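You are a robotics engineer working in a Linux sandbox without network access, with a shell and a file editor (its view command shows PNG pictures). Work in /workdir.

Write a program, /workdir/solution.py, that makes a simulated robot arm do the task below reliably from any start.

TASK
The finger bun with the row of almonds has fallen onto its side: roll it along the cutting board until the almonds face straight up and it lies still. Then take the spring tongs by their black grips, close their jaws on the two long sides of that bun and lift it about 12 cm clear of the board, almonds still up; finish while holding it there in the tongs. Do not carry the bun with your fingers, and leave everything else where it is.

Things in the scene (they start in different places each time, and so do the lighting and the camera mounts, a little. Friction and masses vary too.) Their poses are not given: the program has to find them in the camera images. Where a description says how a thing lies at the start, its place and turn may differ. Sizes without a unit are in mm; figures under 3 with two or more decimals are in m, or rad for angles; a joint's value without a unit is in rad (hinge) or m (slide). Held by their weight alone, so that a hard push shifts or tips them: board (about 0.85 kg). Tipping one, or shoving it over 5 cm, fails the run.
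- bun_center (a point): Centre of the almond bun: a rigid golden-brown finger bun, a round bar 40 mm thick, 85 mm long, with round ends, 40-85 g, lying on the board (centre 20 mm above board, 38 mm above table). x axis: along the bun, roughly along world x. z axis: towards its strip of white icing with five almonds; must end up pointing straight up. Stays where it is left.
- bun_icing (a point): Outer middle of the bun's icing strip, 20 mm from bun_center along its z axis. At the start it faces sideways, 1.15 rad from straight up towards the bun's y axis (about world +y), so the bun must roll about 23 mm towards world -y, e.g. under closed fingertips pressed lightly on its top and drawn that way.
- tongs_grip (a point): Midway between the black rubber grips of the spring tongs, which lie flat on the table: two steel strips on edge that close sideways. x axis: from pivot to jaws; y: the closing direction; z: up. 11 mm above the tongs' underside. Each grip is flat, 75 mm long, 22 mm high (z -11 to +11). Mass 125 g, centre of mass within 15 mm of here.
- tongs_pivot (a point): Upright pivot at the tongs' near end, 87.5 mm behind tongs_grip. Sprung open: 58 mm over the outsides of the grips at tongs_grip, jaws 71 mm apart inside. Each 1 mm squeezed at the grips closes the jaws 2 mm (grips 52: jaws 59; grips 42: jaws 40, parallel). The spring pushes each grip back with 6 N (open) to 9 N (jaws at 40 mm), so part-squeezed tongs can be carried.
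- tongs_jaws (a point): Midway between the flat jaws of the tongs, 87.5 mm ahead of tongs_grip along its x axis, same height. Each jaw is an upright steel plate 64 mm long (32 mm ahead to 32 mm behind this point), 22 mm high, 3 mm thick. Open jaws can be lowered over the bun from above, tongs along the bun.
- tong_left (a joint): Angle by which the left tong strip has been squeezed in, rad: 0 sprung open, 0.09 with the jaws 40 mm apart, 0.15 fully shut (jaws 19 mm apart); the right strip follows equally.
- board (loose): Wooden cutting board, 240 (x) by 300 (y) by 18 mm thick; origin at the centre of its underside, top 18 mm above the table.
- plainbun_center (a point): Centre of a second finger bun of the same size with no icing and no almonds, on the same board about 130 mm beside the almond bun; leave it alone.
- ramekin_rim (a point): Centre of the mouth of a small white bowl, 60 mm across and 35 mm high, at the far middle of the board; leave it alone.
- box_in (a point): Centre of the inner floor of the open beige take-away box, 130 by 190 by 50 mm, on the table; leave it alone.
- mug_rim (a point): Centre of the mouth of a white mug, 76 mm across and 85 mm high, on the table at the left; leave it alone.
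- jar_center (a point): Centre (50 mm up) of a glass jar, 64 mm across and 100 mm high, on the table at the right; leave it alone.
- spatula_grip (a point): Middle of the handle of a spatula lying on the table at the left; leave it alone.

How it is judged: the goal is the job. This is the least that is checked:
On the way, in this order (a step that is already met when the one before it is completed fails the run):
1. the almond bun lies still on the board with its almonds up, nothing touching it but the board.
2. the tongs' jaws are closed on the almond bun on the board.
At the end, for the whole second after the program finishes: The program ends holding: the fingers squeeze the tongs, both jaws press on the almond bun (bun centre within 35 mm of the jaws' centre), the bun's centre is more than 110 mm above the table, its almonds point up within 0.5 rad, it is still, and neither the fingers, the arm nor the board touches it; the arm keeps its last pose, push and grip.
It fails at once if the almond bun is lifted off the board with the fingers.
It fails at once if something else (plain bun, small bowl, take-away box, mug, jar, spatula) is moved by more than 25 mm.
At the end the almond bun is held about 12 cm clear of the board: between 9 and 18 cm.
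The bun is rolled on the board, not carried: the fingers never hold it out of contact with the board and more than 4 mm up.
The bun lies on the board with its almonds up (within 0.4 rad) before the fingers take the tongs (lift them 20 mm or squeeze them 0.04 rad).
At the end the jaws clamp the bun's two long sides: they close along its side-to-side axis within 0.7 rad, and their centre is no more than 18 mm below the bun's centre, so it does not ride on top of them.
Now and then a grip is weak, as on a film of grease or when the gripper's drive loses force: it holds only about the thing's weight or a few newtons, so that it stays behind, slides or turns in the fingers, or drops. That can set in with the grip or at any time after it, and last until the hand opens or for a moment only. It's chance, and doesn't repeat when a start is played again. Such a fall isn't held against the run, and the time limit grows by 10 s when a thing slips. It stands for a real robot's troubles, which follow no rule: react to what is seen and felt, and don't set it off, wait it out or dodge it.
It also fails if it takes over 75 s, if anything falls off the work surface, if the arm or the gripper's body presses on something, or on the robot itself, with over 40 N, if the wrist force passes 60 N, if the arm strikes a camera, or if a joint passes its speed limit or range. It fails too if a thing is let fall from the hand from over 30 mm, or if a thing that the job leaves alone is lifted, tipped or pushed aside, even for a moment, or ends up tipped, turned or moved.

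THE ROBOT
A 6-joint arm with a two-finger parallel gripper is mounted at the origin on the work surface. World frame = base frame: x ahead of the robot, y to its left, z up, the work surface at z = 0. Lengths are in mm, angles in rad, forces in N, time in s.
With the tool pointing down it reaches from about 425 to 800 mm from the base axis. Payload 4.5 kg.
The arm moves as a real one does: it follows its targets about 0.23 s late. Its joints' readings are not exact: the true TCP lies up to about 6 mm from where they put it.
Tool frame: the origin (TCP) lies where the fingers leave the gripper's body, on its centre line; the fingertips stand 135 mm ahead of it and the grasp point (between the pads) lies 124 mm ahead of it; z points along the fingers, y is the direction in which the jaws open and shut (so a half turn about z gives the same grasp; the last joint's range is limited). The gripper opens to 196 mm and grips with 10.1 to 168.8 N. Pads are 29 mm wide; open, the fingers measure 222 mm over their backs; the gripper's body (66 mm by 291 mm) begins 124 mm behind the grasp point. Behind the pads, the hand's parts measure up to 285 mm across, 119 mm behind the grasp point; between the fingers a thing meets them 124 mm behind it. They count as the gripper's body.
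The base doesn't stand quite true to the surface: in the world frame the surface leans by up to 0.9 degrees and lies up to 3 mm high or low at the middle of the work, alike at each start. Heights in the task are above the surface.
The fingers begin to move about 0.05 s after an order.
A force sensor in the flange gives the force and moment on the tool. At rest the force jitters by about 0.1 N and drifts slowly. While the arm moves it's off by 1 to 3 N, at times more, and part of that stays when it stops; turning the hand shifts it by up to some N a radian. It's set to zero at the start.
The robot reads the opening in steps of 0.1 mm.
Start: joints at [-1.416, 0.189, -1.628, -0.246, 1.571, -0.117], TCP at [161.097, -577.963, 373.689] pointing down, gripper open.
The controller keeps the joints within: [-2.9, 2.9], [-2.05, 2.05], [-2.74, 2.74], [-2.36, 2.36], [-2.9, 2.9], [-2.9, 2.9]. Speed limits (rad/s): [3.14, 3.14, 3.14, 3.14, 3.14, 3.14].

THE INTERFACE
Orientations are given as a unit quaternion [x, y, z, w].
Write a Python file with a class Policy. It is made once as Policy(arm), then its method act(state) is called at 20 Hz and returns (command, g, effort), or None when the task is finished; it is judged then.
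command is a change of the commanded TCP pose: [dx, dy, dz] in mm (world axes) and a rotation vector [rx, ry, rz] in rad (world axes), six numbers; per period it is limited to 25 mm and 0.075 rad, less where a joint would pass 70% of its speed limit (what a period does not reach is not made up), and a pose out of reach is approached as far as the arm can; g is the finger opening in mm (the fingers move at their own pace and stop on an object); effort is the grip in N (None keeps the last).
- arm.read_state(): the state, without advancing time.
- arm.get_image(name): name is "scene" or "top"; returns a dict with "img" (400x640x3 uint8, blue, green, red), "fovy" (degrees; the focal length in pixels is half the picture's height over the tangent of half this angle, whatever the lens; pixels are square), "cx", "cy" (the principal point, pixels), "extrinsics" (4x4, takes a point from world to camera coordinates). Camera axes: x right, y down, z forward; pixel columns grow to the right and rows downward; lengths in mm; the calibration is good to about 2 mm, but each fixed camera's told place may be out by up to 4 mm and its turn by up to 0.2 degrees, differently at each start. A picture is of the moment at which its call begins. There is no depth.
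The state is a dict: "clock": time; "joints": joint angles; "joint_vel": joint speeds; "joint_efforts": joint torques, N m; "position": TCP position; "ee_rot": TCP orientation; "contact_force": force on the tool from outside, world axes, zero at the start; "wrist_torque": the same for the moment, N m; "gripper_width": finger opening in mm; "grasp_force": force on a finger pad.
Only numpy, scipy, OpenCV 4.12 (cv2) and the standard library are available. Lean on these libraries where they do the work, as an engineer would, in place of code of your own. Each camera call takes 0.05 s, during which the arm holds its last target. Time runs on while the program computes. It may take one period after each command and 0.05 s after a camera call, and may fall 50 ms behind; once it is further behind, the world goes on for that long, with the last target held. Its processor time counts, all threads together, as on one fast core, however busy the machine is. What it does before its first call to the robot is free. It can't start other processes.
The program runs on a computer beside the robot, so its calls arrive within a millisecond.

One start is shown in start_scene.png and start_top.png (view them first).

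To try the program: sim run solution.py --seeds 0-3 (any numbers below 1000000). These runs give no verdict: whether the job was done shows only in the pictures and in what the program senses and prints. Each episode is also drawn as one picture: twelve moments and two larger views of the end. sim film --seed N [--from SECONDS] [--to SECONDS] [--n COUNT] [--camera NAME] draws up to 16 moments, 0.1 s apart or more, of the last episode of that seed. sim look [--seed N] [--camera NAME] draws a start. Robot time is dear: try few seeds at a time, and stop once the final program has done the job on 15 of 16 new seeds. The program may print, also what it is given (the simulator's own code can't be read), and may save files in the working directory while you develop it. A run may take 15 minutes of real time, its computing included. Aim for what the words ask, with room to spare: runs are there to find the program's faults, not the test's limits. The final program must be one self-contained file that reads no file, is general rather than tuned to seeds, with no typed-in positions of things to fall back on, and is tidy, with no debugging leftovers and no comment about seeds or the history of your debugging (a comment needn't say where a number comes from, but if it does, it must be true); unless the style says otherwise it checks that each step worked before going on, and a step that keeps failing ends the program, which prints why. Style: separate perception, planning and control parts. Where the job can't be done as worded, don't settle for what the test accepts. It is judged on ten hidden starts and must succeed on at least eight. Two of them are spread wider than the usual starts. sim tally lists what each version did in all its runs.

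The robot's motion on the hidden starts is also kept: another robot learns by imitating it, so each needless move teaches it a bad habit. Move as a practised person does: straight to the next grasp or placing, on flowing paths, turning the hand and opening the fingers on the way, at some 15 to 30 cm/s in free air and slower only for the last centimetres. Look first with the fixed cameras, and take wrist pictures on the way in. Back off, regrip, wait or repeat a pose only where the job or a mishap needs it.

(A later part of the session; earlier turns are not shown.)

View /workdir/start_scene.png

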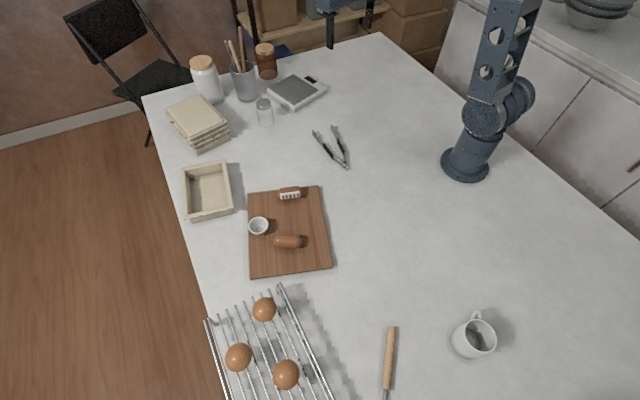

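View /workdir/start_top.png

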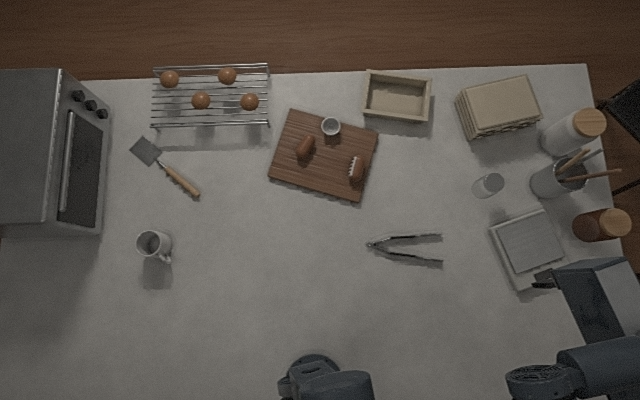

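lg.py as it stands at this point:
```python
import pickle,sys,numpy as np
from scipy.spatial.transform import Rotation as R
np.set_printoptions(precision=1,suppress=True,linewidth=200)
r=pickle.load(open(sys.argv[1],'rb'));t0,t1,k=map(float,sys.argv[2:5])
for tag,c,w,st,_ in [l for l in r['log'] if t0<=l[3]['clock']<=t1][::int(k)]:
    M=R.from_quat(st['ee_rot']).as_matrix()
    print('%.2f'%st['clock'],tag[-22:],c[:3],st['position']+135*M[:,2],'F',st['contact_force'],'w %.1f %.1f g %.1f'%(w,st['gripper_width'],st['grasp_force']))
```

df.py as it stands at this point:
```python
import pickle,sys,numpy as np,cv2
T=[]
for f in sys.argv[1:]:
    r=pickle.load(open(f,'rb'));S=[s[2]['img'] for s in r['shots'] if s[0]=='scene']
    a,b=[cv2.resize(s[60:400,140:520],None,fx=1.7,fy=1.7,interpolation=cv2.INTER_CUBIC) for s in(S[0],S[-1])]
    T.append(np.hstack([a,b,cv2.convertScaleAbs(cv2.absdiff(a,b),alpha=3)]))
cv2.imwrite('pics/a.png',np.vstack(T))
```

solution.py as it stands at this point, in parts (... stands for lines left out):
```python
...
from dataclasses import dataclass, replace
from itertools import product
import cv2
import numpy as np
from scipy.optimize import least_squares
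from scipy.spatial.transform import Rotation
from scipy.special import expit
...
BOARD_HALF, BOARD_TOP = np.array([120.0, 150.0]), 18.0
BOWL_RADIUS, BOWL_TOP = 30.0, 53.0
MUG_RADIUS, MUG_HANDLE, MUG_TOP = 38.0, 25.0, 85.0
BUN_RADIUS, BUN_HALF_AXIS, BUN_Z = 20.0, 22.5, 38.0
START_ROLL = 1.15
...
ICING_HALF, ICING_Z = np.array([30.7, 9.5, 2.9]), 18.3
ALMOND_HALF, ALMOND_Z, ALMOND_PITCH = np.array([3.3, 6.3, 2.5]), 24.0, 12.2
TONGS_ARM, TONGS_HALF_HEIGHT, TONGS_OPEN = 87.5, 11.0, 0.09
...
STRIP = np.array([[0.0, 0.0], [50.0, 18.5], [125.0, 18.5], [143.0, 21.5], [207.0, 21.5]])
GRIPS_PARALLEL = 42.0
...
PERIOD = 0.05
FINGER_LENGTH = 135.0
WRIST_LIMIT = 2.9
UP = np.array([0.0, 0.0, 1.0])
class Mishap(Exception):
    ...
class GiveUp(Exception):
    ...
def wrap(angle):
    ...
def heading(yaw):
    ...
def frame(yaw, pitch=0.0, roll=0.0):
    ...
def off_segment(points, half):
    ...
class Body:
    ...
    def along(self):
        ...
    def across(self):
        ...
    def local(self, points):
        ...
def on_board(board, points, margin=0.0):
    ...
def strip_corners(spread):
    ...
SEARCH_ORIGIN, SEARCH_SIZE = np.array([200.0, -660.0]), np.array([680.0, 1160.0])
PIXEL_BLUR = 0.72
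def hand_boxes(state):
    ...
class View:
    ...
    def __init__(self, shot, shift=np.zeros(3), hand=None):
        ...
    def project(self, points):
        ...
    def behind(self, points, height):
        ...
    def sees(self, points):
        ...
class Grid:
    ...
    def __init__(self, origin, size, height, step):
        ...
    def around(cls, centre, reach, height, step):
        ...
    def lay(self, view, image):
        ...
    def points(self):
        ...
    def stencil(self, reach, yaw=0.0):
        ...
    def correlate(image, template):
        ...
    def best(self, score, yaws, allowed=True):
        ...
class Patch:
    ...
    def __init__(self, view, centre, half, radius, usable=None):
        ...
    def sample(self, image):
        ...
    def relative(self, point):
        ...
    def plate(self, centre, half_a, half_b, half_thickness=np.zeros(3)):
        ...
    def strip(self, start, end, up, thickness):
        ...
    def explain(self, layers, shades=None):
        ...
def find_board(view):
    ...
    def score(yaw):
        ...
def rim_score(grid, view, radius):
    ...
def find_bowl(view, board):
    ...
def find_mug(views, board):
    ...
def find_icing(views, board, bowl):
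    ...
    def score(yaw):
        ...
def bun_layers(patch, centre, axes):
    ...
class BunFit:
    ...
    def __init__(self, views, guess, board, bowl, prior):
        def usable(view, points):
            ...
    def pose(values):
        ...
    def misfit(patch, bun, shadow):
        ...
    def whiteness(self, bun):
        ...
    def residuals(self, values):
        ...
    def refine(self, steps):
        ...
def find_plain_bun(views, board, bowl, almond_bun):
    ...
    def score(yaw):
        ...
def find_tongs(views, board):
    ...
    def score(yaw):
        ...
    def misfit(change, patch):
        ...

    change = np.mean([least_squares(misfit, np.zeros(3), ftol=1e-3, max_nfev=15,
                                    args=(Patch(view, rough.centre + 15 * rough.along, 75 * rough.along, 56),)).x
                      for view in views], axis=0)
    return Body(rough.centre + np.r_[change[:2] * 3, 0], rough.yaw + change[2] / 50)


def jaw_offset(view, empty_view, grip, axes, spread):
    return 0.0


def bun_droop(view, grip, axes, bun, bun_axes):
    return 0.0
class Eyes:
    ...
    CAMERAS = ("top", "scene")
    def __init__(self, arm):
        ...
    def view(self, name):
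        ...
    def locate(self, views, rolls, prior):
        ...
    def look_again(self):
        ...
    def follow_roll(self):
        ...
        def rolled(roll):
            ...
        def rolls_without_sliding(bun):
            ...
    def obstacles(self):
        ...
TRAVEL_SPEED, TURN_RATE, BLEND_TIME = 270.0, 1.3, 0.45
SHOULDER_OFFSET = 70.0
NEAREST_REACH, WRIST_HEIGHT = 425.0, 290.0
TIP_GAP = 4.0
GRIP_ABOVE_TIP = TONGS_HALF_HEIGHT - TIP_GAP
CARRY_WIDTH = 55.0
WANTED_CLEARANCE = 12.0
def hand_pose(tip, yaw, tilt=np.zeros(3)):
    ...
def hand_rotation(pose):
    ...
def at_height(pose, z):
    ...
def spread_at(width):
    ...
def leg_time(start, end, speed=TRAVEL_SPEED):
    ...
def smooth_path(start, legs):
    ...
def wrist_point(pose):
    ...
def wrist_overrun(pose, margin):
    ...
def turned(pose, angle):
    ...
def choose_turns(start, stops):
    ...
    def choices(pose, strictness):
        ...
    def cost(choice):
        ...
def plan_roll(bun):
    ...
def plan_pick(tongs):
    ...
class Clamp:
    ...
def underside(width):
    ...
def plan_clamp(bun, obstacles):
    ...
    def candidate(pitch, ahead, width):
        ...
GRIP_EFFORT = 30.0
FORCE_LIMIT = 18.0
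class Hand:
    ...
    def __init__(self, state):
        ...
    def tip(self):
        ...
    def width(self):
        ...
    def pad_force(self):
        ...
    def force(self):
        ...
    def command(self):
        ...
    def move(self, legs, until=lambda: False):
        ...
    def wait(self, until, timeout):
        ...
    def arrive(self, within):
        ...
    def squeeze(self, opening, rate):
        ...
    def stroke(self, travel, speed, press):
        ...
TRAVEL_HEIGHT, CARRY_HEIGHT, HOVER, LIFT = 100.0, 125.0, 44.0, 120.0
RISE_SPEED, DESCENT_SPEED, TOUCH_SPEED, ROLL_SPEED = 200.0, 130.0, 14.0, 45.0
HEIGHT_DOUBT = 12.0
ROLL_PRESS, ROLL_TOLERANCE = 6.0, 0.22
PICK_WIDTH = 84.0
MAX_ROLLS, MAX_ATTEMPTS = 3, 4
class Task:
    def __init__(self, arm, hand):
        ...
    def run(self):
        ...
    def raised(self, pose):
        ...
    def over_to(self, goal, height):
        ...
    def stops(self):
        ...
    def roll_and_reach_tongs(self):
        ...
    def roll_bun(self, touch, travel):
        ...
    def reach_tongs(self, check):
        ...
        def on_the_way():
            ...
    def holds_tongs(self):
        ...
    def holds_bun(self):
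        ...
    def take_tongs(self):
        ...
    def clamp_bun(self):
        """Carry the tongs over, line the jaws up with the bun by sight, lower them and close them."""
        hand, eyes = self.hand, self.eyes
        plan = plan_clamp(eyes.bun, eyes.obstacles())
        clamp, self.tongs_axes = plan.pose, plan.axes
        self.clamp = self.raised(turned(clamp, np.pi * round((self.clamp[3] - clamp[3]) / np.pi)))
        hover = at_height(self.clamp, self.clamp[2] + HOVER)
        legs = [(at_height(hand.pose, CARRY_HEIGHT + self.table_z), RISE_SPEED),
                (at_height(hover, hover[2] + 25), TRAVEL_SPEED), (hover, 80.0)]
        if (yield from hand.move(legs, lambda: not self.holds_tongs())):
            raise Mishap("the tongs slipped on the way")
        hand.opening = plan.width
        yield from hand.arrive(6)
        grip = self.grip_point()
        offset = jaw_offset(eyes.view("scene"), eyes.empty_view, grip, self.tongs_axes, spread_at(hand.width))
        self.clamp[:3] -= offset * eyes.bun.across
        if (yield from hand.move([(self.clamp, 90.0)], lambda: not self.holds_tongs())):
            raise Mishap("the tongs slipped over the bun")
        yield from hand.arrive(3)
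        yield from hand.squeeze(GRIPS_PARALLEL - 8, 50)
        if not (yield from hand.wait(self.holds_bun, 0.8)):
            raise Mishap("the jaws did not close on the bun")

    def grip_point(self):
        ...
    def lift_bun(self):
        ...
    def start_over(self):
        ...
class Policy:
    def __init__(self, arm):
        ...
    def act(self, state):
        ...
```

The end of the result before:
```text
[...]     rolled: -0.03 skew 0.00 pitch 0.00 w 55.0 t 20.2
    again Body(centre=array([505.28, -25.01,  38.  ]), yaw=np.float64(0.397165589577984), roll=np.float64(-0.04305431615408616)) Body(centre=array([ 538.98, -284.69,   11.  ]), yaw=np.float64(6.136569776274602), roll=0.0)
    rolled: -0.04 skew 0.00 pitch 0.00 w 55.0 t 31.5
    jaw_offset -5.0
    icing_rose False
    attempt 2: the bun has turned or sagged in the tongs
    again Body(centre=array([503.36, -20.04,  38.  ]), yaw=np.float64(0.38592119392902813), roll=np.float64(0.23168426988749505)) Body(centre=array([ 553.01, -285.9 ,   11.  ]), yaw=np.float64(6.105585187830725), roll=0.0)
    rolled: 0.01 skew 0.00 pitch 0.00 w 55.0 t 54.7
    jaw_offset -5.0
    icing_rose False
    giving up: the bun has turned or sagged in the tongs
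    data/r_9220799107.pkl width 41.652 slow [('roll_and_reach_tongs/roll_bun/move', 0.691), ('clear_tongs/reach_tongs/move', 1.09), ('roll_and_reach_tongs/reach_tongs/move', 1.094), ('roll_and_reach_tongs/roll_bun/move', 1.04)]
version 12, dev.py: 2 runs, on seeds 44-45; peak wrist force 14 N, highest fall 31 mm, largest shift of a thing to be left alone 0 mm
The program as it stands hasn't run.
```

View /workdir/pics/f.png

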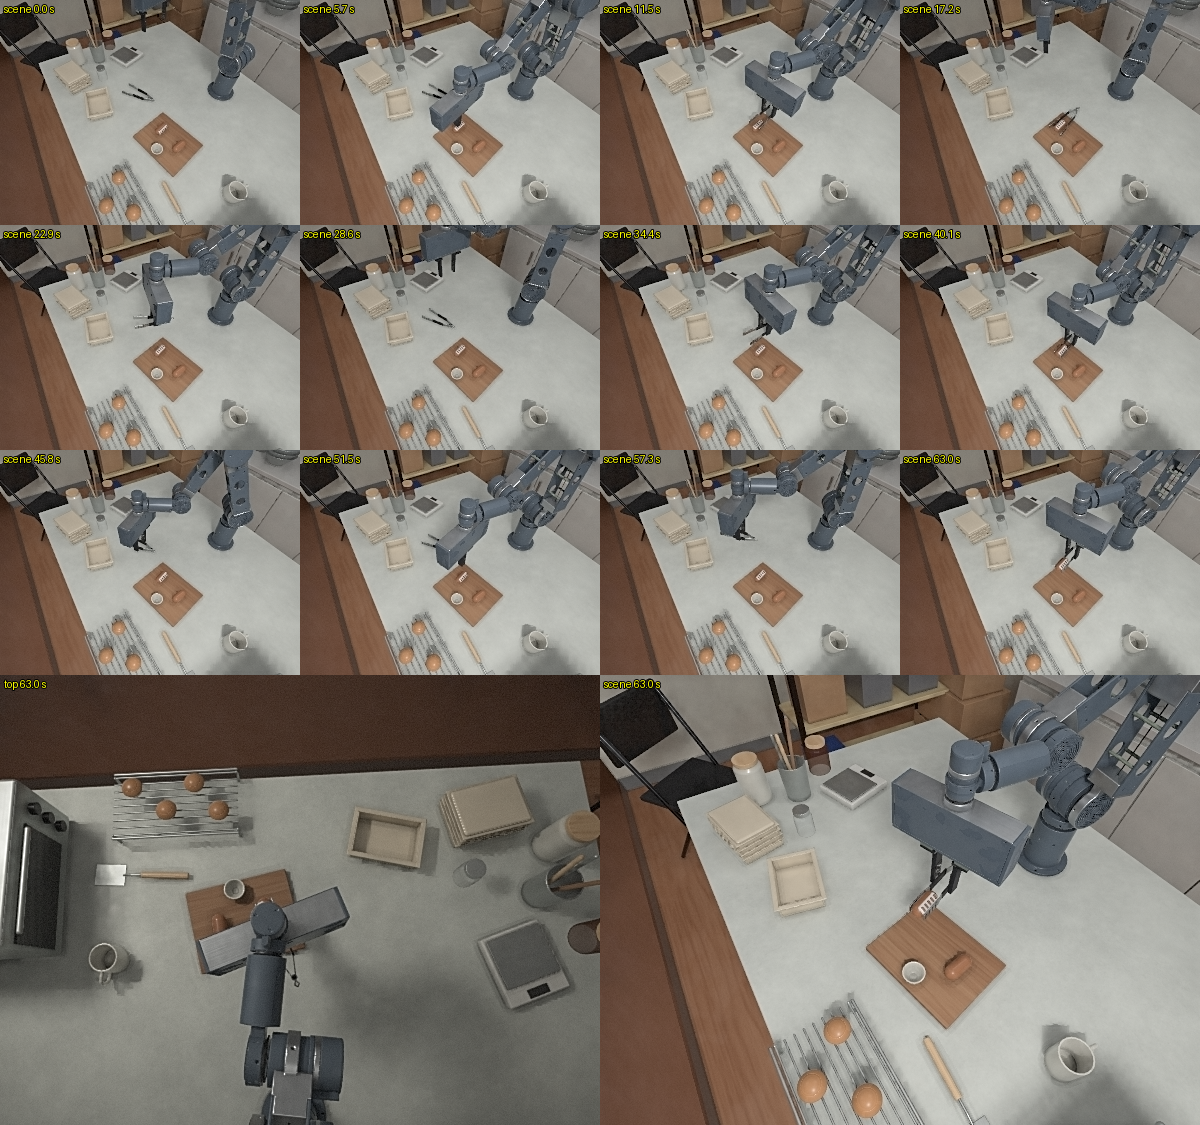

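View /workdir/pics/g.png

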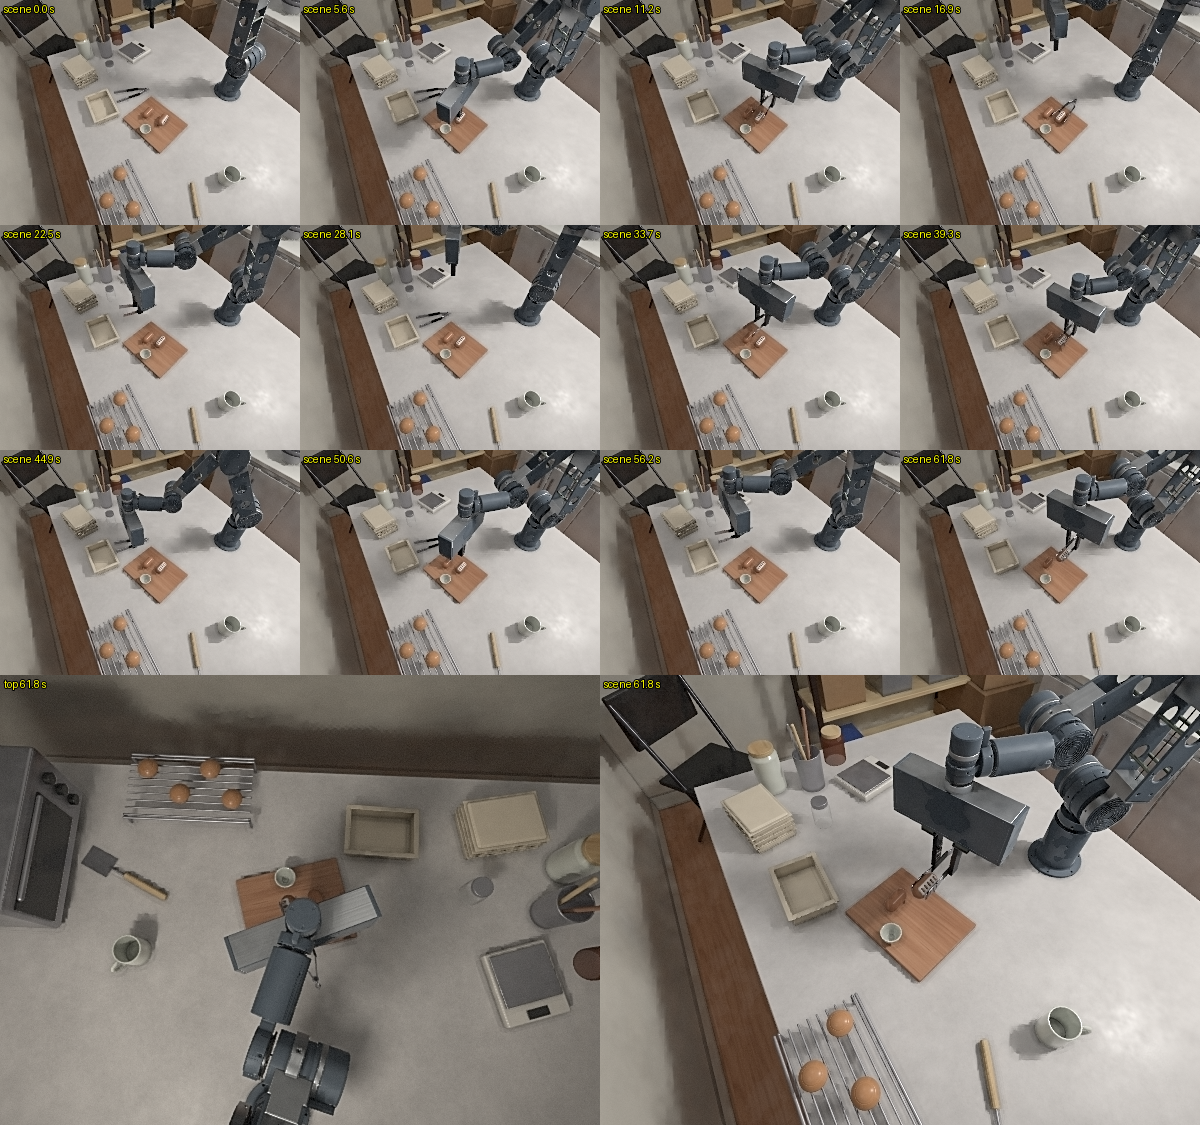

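```bash
cd /workdir; cat > ov2.py <<'E'
import pickle,sys,numpy as np,cv2
from solution import *
T=[]
for f in sys.argv[1:]:
  r=pickle.load(open(f,'rb'))
  for name,k,a,res in r['calls']:
    n,st,im=r['shots'][k];v=View(im,r['shifts'][n]);S=8
    if name=='jaw_offset':
      grip,axes=a[:2];C=strip_corners(a[2])+[0,res or 0,0];c=grip+axes[:,0]*80
      P=np.array([grip+(s[2:]+[0,0,z])@axes.T for s in C for z in(11,-11)]).reshape(-1,3)
    else:
      b=Body(**a[0]);c=b.centre+UP*120;P=c+np.array(list(product((-31,31),(-10.5,10.5),(20,))))@frame(b.yaw,roll=b.roll).T
    u,w=np.round(v.project(c)).astype(int)
    o=cv2.convertScaleAbs(cv2.resize(im['img'][w-24:w+24,u-24:u+24],None,fx=S,fy=S,interpolation=cv2.INTER_CUBIC),alpha=1.2)
    for q in v.project(P):cv2.circle(o,tuple(((q-[u-24,w-24]+.5)*S).astype(int)),3,(0,255,0),-1)
    cv2.putText(o,'%s %.0fs %s'%(f[-8:-4],st['clock'],res),(5,20),0,.6,(0,0,255),2);T.append(o)
n=int(__import__('os').environ.get('N',5))
while len(T)%n:T.append(T[0]*0)
cv2.imwrite('pics/a.png',np.vstack([np.hstack(T[i:i+n]) for i in range(0,len(T),n)]))
E
python3 ov2.py $(ls data/r_* | tail -2); python3 lg.py data/r_9220748548.pkl 58.5 62 2
```

View /workdir/pics/a.png

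```text
58.53 clamp_bun/carry/move [433.7   3.9  79.1] [435.   -0.9  91.1] F [-3.5 -0.4 -1. ] w 55.0 55.1 g 5.8
58.63 clamp_bun/carry/move [433.7   3.9  78.8] [434.3   1.6  85.7] F [-3.1 -1.9 -1.9] w 55.0 55.1 g 5.8
58.78 clamp_bun/carry/move [433.7   3.9  78.3] [433.9   3.   81.1] F [-3.6 -2.1 -1.3] w 55.0 55.1 g 5.8
58.88 clamp_bun/carry/move [433.7   3.9  75.5] [433.9   3.4  79.9] F [-3.6 -1.8 -1. ] w 55.0 55.1 g 5.8
58.98 clamp_bun/carry/move [433.7   3.9  69.3] [433.9   3.5  78.8] F [-3.1 -1.4 -0.5] w 55.0 55.1 g 5.8
59.08 clamp_bun/carry/move [433.7   3.9  60.8] [434.    3.6  76.5] F [-3.5 -1.3 -0.3] w 55.0 55.1 g 5.8
59.18 clamp_bun/carry/move [433.7   3.9  51.8] [434.    3.7  71.9] F [-3.6 -1.9 -0.7] w 55.0 55.1 g 5.8
59.28 clamp_bun/carry/move [433.7   3.9  43.5] [434.    3.8  65.1] F [-3.5 -1.4 -0.4] w 55.0 55.1 g 5.8
59.38 clamp_bun/carry/move [433.7   3.9  37.6] [434.    3.7  57.2] F [-3.  -1.2 -0.7] w 55.0 55.1 g 5.8
59.48 clamp_bun/carry/move [433.7   3.9  35.2] [433.9   3.8  49.3] F [-3.3 -1.8 -1.6] w 55.0 55.1 g 5.8
59.58 clamp_bun/carry/move [433.7   3.9  34.8] [433.7   3.8  42.8] F [-3.1 -1.3 -2.1] w 55.0 55.1 g 5.8
59.68 clamp_bun/squeeze [433.7   3.9  34.8] [433.7   3.8  38.6] F [-3.2 -1.3 -1.2] w 52.5 55.1 g 5.8
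59.78 clamp_bun/squeeze [433.7   3.9  34.8] [433.8   3.8  36.6] F [-3.7 -1.4 -1.7] w 47.5 53.6 g 6.1
59.88 clamp_bun/squeeze [433.7   3.9  34.8] [433.8   3.8  35.7] F [-3.7 -1.5 -1.1] w 42.5 49.0 g 6.9
59.98 clamp_bun/squeeze [433.7   3.9  34.8] [433.9   3.8  35.3] F [-3.6 -1.3 -1.4] w 37.5 44.1 g 8.3
60.08 lift_bun/carry/move [433.7   3.9  34.9] [433.9   3.8  35.2] F [-3.8 -1.6 -0.5] w 35.0 41.5 g 29.8
60.18 lift_bun/carry/move [433.7   3.9  37.2] [433.9   3.9  35.1] F [-3.8 -1.6 -0.4] w 35.0 41.5 g 29.8
60.28 lift_bun/carry/move [433.7   3.9  44.7] [433.8   3.9  35.1] F [-3.  -1.6 -0.3] w 35.0 41.5 g 29.8
60.38 lift_bun/carry/move [433.7   3.9  57.4] [432.8   4.   36.2] F [-3.7 -1.3 -3.1] w 35.0 41.5 g 29.8
60.48 lift_bun/carry/move [433.7   3.9  72.3] [432.7   4.   41.5] F [-3.3 -0.6 -4.2] w 35.0 41.5 g 29.8
60.58 lift_bun/carry/move [433.7   3.9  87.3] [433.1   4.   50.9] F [-3.2 -0.7 -2.4] w 35.0 41.5 g 29.8
60.68 lift_bun/carry/move [433.7   3.9 102.3] [433.5   3.9  63.1] F [-3.7 -1.  -2.2] w 35.0 41.5 g 29.8
60.78 lift_bun/carry/move [433.7   3.9 117.3] [433.8   3.9  76.8] F [-4.9 -0.8 -2.1] w 35.0 41.5 g 29.8
60.88 lift_bun/carry/move [433.7   3.9 132.1] [434.    3.8  91.2] F [-3.3 -1.5 -2.1] w 35.0 41.5 g 29.8
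60.98 lift_bun/carry/move [433.7   3.9 144.8] [434.1   3.9 106. ] F [-3.6 -1.2 -2.2] w 35.0 41.5 g 29.8
61.08 lift_bun/carry/move [433.7   3.9 152.3] [434.1   3.8 120.6] F [-2.8 -1.2 -2.3] w 35.0 41.5 g 29.8
61.18 lift_bun/carry/move [433.7   3.9 154.6] [434.2   3.8 133.7] F [-3.4 -1.3 -1.5] w 35.0 41.5 g 29.8
61.28 lift_bun/arrive/wait [433.7   3.9 154.8] [434.    3.8 143.5] F [-2.7 -1.7 -1.2] w 35.0 41.5 g 29.8
61.38 lift_bun/arrive/wait [433.7   3.9 154.8] [433.8   3.9 149.3] F [-3.7 -1.1 -1.3] w 35.0 41.5 g 29.8
61.48 lift_bun/arrive/wait [433.7   3.9 154.8] [433.6   3.9 152.1] F [-3.6 -1.5 -2.5] w 35.0 41.5 g 29.8
61.58 lift_bun [433.7   3.9 154.8] [433.6   3.9 153.5] F [-3.5 -0.9 -2.1] w 35.0 41.5 g 29.8
```

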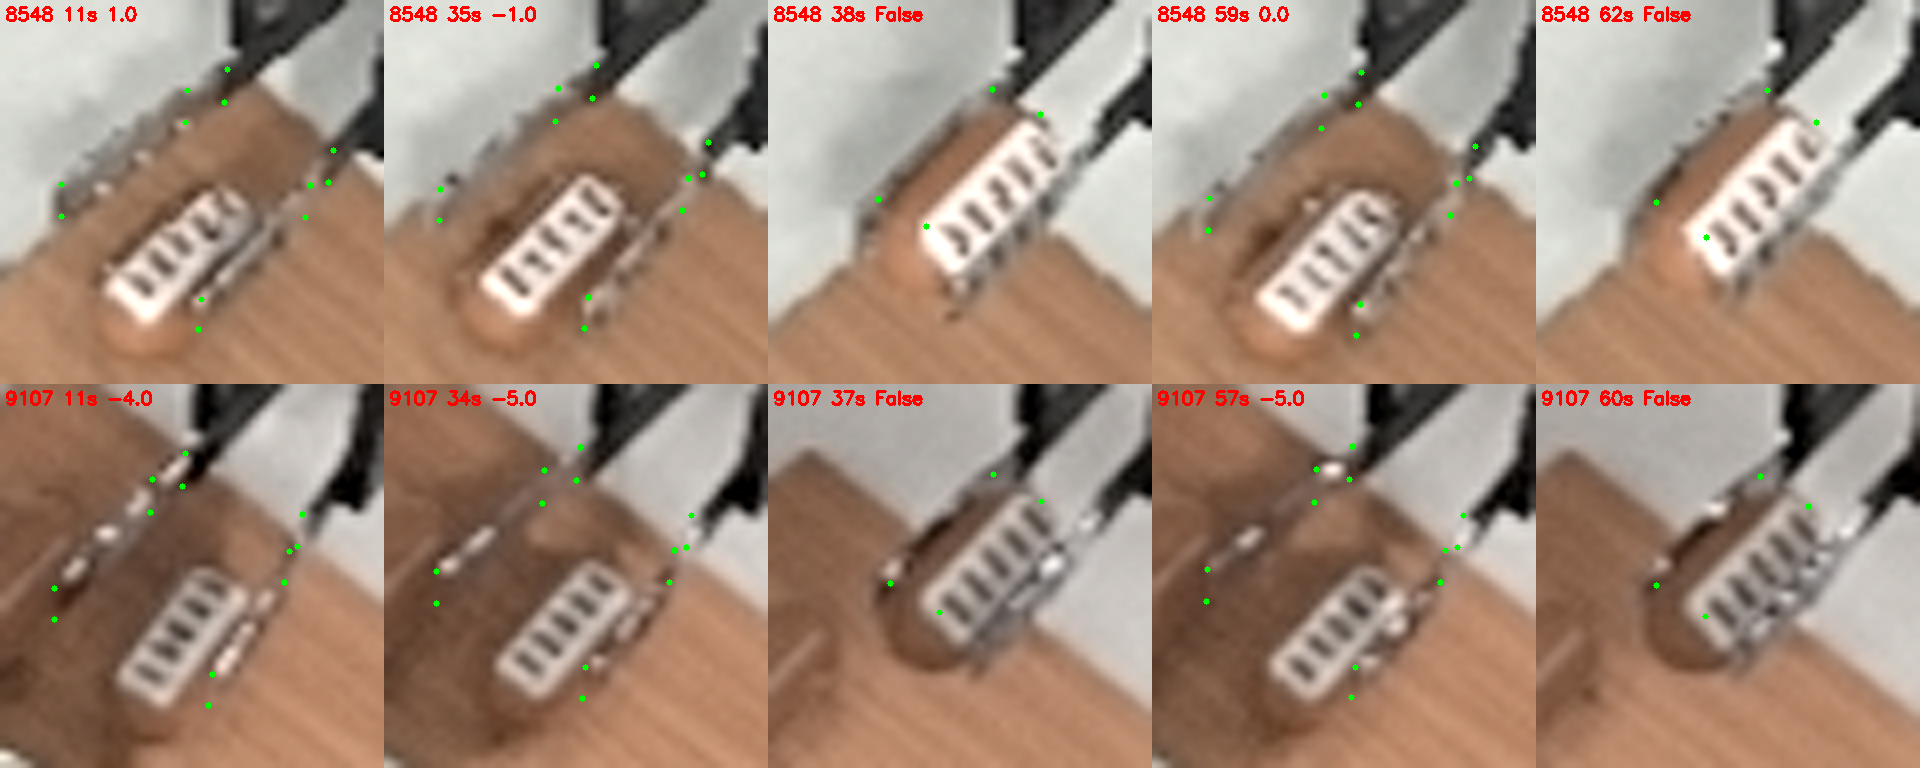

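```bash
cd /workdir; cat > ov3.py <<'E'
import pickle,sys,numpy as np,cv2
from solution import *
np.set_printoptions(precision=1,suppress=True)
T=[]
for f in sys.argv[1:]:
  r=pickle.load(open(f,'rb'));C=r['calls'];print(f,r['shifts'])
  (_,kh,ah,oh),(_,ke,ae,oe)=C[-2:];b=Body(**ae[0]);axes=ah[1]
  kb=max(k for k in range(kh) if r['shots'][k][0]=='scene');kt=max(k for k in range(kh) if r['shots'][k][0]=='top')
  for k,lift in((kt,0),(kb,0),(kh,0),(ke,120)):
    n,st,im=r['shots'][k];v=View(im,r['shifts'][n]);S=10;c=b.centre+UP*lift
    tip=st['position']+Rotation.from_quat(st['ee_rot']).apply([0,0,135]);grip=tip+axes[:,2]*7-UP*table_height(tip)
    u,w=np.round(v.project(c)).astype(int)
    o=cv2.convertScaleAbs(cv2.resize(im['img'][w-24:w+24,u-24:u+24],None,fx=S,fy=S,interpolation=cv2.INTER_CUBIC),alpha=1.2)
    def dots(P,col):
      for q in v.project(P):cv2.circle(o,tuple(((q-[u-24,w-24]+.5)*S).astype(int)),3,col,-1)
    dots(c+np.array(list(product((-31,31),(-10.5,10.5),(20,))))@frame(b.yaw,roll=b.roll).T,(0,255,0))
    d=v.eye-c;e=np.cross(d,b.along);e/=np.linalg.norm(e);dots(np.array([c+x*b.along+y*e for x in(-22,0,22) for y in(-20,20)]),(255,255,0))
    if k>=kh:
      dots(np.array([grip+(s[2:]+[0,0,z])@axes.T for s in strip_corners(spread_at(st['gripper_width'])) for z in(11,-11)]).reshape(-1,3),(0,0,255));print(k,oh,b.local(grip+axes[:,0]*87.5))
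    T.append(o)
cv2.imwrite('pics/a.png',np.vstack([np.hstack(T[i:i+4]) for i in range(0,len(T),4)]))
E
python3 ov3.py $(ls data/r_* | tail -2) data/r_9220152684.pkl data/r_9220169906.pkl
```

View /workdir/pics/a.png

```text
data/r_9220748548.pkl {'top': array([2. , 1.9, 0. ]), 'scene': array([-2. , -1.9,  0. ])}
15 0.0 [-0.1 -1.7 48.9]
16 0.0 [ -0.1   0.  118.7]
data/r_9220799107.pkl {'top': array([-1.5,  2.8,  0. ]), 'scene': array([ 1.5, -2.8,  0. ])}
15 -5.0 [ 0.5 -1.9 49.7]
16 -5.0 [ -0.1   5.1 118.7]
data/r_9220152684.pkl {'top': array([-0.9,  0.6,  0. ]), 'scene': array([ 0.9, -0.6,  0. ])}
4 -2.0 [-23.8  -0.3  45.3]
5 -2.0 [-24.1   1.9 118.7]
data/r_9220169906.pkl {'top': array([-0.8,  4. ,  0. ]), 'scene': array([ 0.8, -4. ,  0. ])}
4 -1.0 [-9.3 -1.4 49.2]
5 -1.0 [ -8.1   1.  118.9]
```

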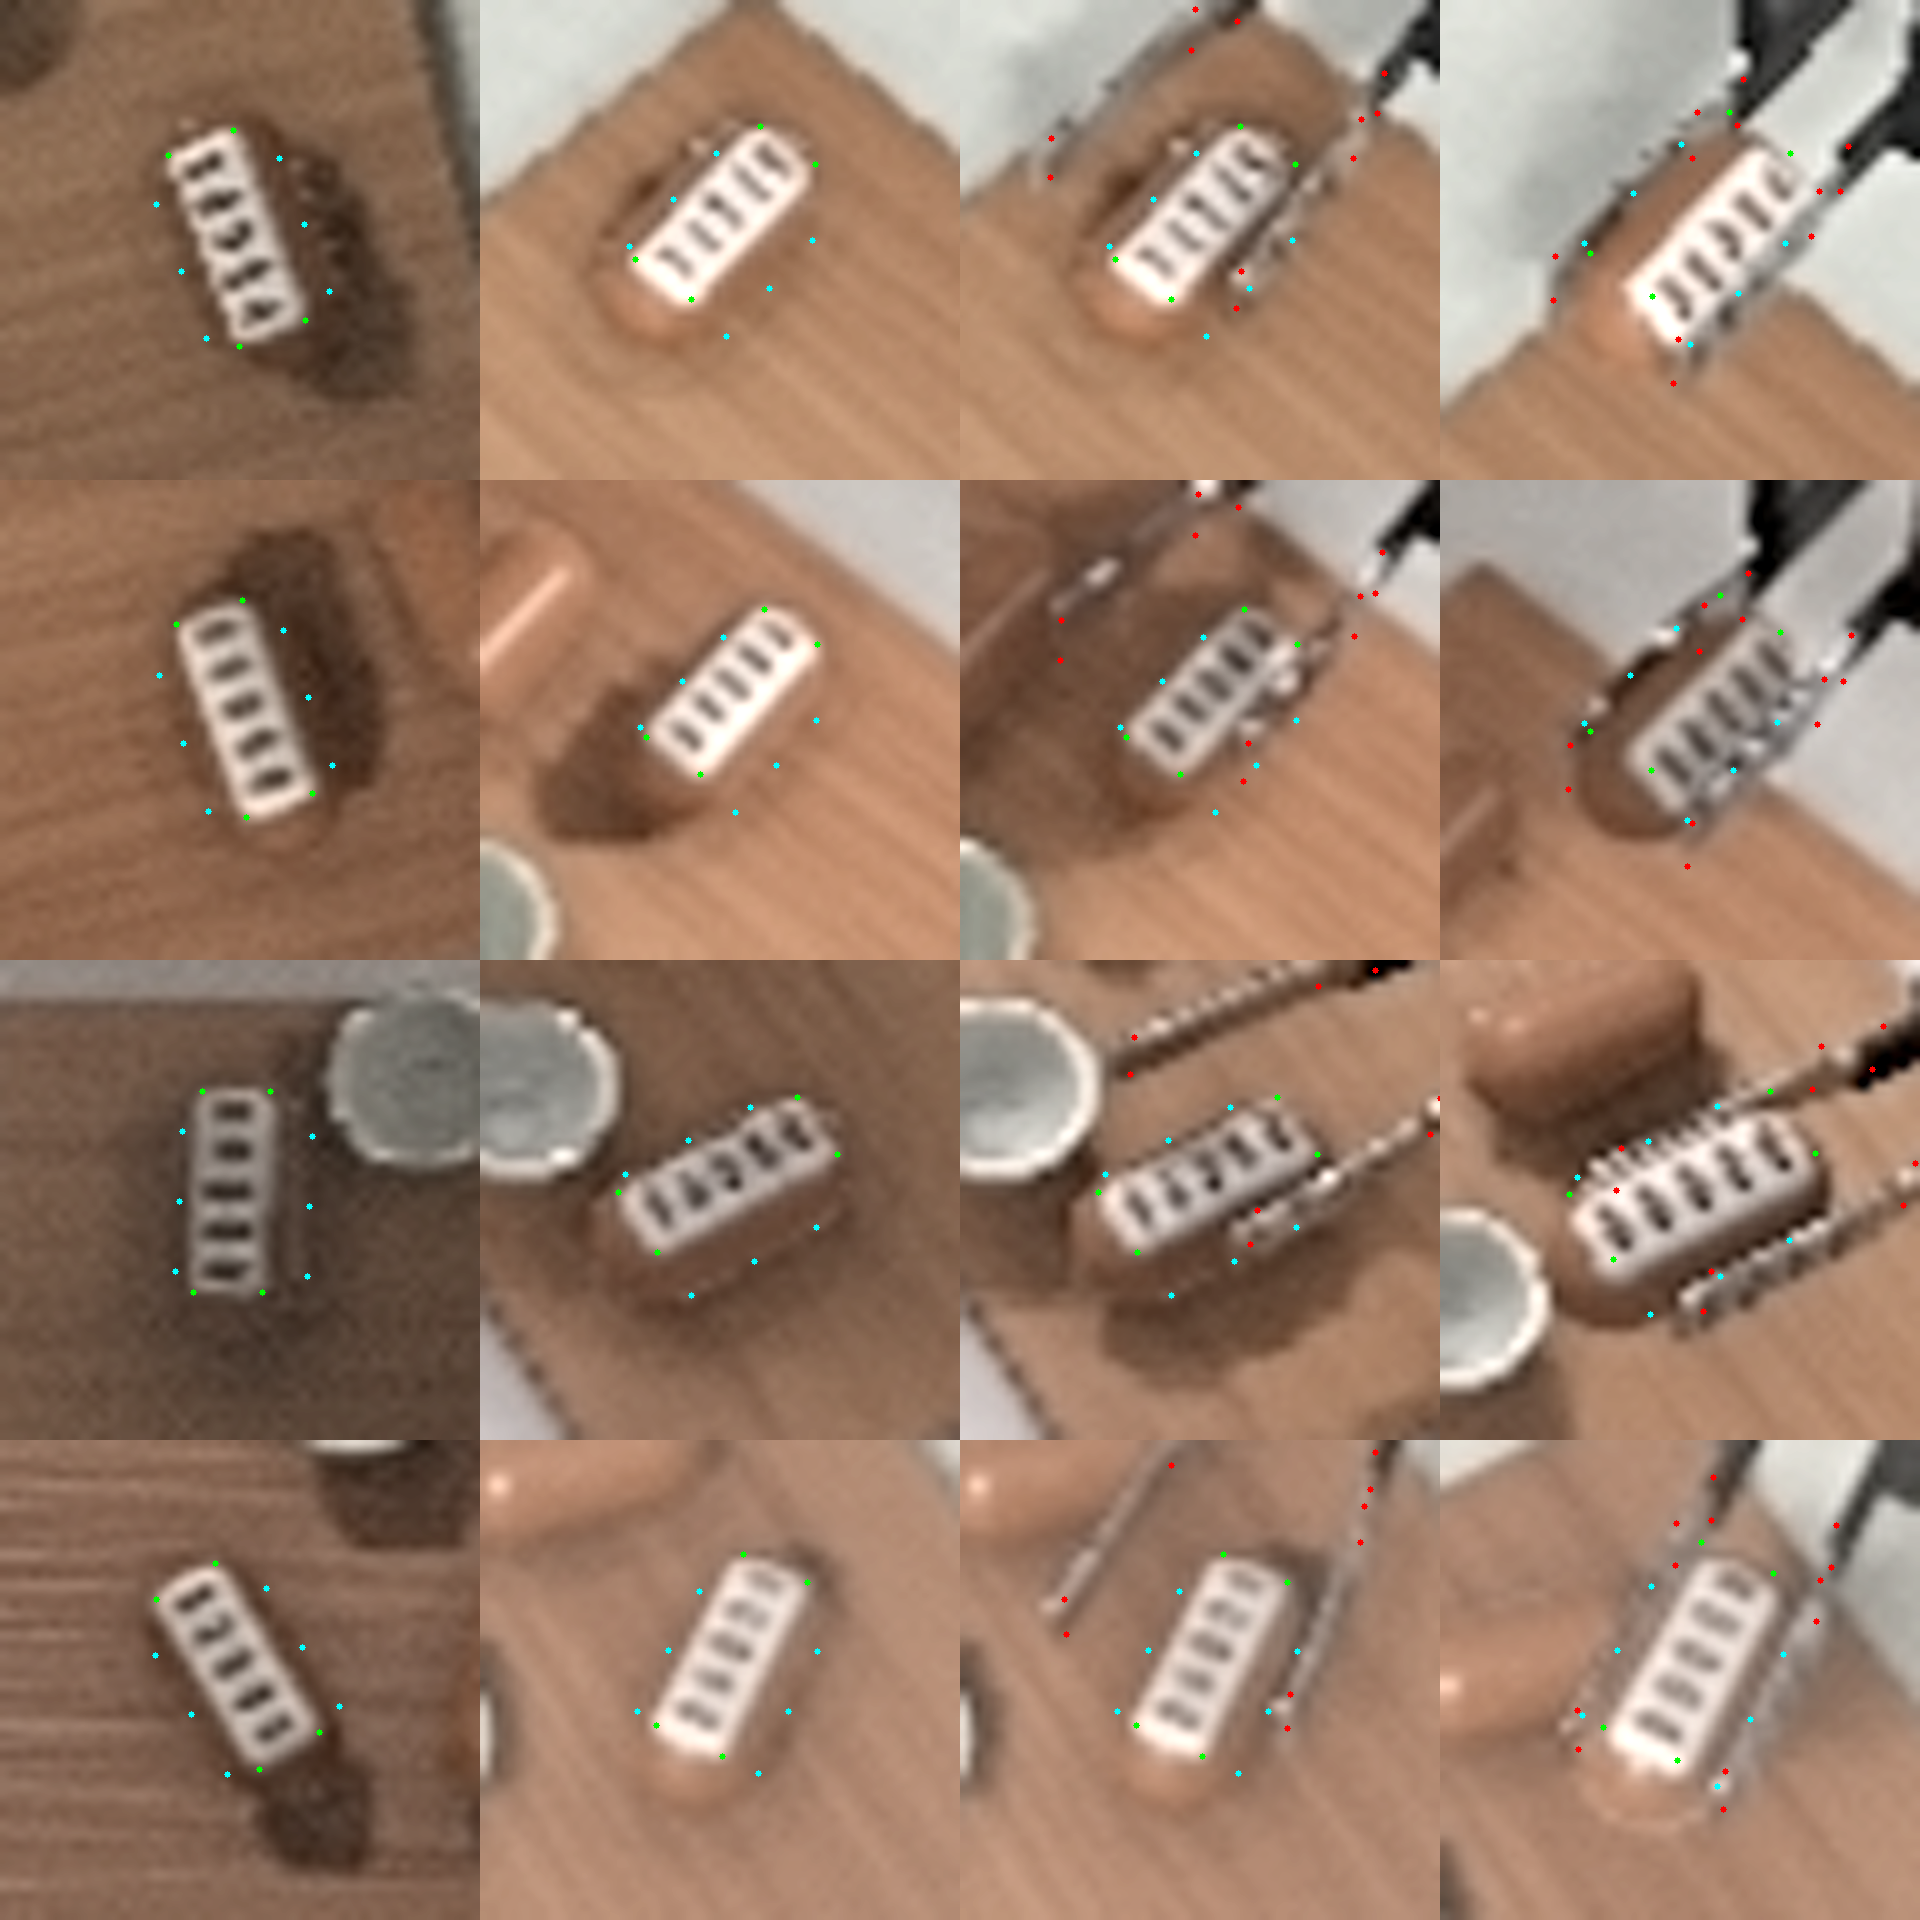

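```bash
cd /workdir; cat > t4.py <<'E'
import pickle,sys,glob,numpy as np,cv2
import solution as S
from solution import *
np.set_printoptions(precision=2,suppress=True,linewidth=220)
def shade_layer(p,bun,sh,soft):
    c=bun.centre+np.r_[sh,-20]; q=p.view.behind(p.centre+p.places@p.axes,BOARD_TOP)
    return expit((BUN_RADIUS+1-np.linalg.norm(off_segment(q-c,bun.along*BUN_HALF_AXIS),axis=1))/soft)
def patches(vs,b,e,R):
    def usable(view,points):
        return (on_board(e.board,view.behind(points,BOARD_TOP),-7)|(b.to_axis(view.behind(points,BUN_Z))<20))&(np.linalg.norm(view.behind(points,BOWL_TOP)-e.bowl,axis=1)>35)&(e.plain_bun.to_axis(view.behind(points,BUN_Z))>24)
    ps=[Patch(v,b.centre,b.along*22.5,R,usable) for v in vs]
    for p,v in zip(ps,vs):p.view=v
    return ps
def res(p,b,sh,soft,k=None):
    L=bun_layers(p,b.centre,frame(b.yaw,roll=b.roll));L=L+[L[-1]*shade_layer(p,b,sh,soft),*(L[-1]*p.places.T/50)]
    return p.explain(L)[0]
out=[]
for f in sorted(glob.glob('data/r_*')):
  r=pickle.load(open(f,'rb'));Sh=r['shots']
  class A:
    def get_image(s,n):s.k+=1;return Sh[s.k-1][2]
    def read_state(s):return Sh[s.k][1]
  a=A();a.k=0;e=Eyes(a);b0=e.bun
  v0=[View(Sh[k][2],e.shifts[Sh[k][0]]) for k in(0,1)];v1=[View(Sh[k][2],e.shifts[Sh[k][0]]) for k in(3,2)]
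  for _ in e.follow_roll():pass
  b=e.bun;row=[]
  def starts():
    for d in(-.3,0,.3): yield Body(b.centre-b.across*20*d,b.yaw,b.roll+d)
  Fs=[BunFit(v1,g,e.board,e.bowl,lambda b:[]) for g in starts()];[F.refine(10) for F in Fs];row.append(min(Fs,key=lambda F:F.cost).values[3]-b.roll)
  P0=patches(v0,b0,e,50)
  g=lambda x:np.concatenate([res(p,b0,x[:2],abs(x[2])+.5) for p in P0])
  x=min(([*(R*heading(t)[:2]),2] for t in np.arange(8)*np.pi/4 for R in(10,25)),key=lambda x:(g(x)**2).sum());x=least_squares(g,x,max_nfev=12).x
  for R in(31,45):
    P1=patches(v1,b,e,R)
    h=lambda z:np.concatenate([res(p,BunFit.pose(z),x[:2],abs(x[2])+.5) for p in P1])
    row.append(min((least_squares(h,np.r_[q.centre[:2],q.yaw,q.roll],x_scale=[2,2,.05,.1],max_nfev=10) for q in starts()),key=lambda R:R.cost).x[3]-b.roll)
  out.append(row);print(f[-8:-4],np.array(row),x)
print(np.mean(out,0),np.std(out,0),np.sqrt(np.mean(np.square(out),0)))
E
OMP_NUM_THREADS=1 OPENBLAS_NUM_THREADS=1 python3 t4.py
```

```text
0461 [0.04 0.06 0.07] [-14.24  -5.41   4.21]
8407 [ 0.09 -0.07 -0.08] [14.73  7.57  7.31]
3641 [-0.25 -0.16  0.02] [7.69 5.68 5.73]
3162 [-0.13 -0.07  0.17] [-1.49 24.21  3.56]
1795 [-0.12 -0.05 -0.03] [13.07 -4.48  3.02]
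1526 [-0.28 -0.2  -0.1 ] [  5.62 -12.14   1.17]
1832 [-0.12  0.04  0.05] [-6.31  1.08  5.82]
9681 [-0.32 -0.27 -0.18] [  5.92 -14.62   1.22]
0446 [-0.09 -0.03  0.  ] [13.07 -4.48  3.02]
8065 [-0.07  0.04  0.05] [-6.31  1.08  5.82]
0073 [-0.05  0.    0.01] [12.13 18.38  3.04]
5465 [-0.05  0.    0.01] [12.13 18.38  3.04]
2684 [0.16 0.12 0.18] [-1.49 24.21  3.56]
9906 [0.03 0.05 0.06] [-14.24  -5.41   4.21]
8892 [-0.09 -0.    0.02] [ 4.03 -6.13  4.55]
2747 [0.13 0.08 0.09] [-15.29  11.41   9.2 ]
8571 [0.27 0.27 0.26] [-23.05  18.1    3.74]
5542 [-0.11 -0.09  0.13] [ 8.54 -2.61  4.51]
8548 [-0.29 -0.29  0.08] [-5.79 -8.69  6.12]
9107 [-0.19 -0.14 -0.07] [20.13 -8.83  1.76]
[-0.07 -0.03  0.04] [0.15 0.13 0.1 ] [0.17 0.14 0.11]
```

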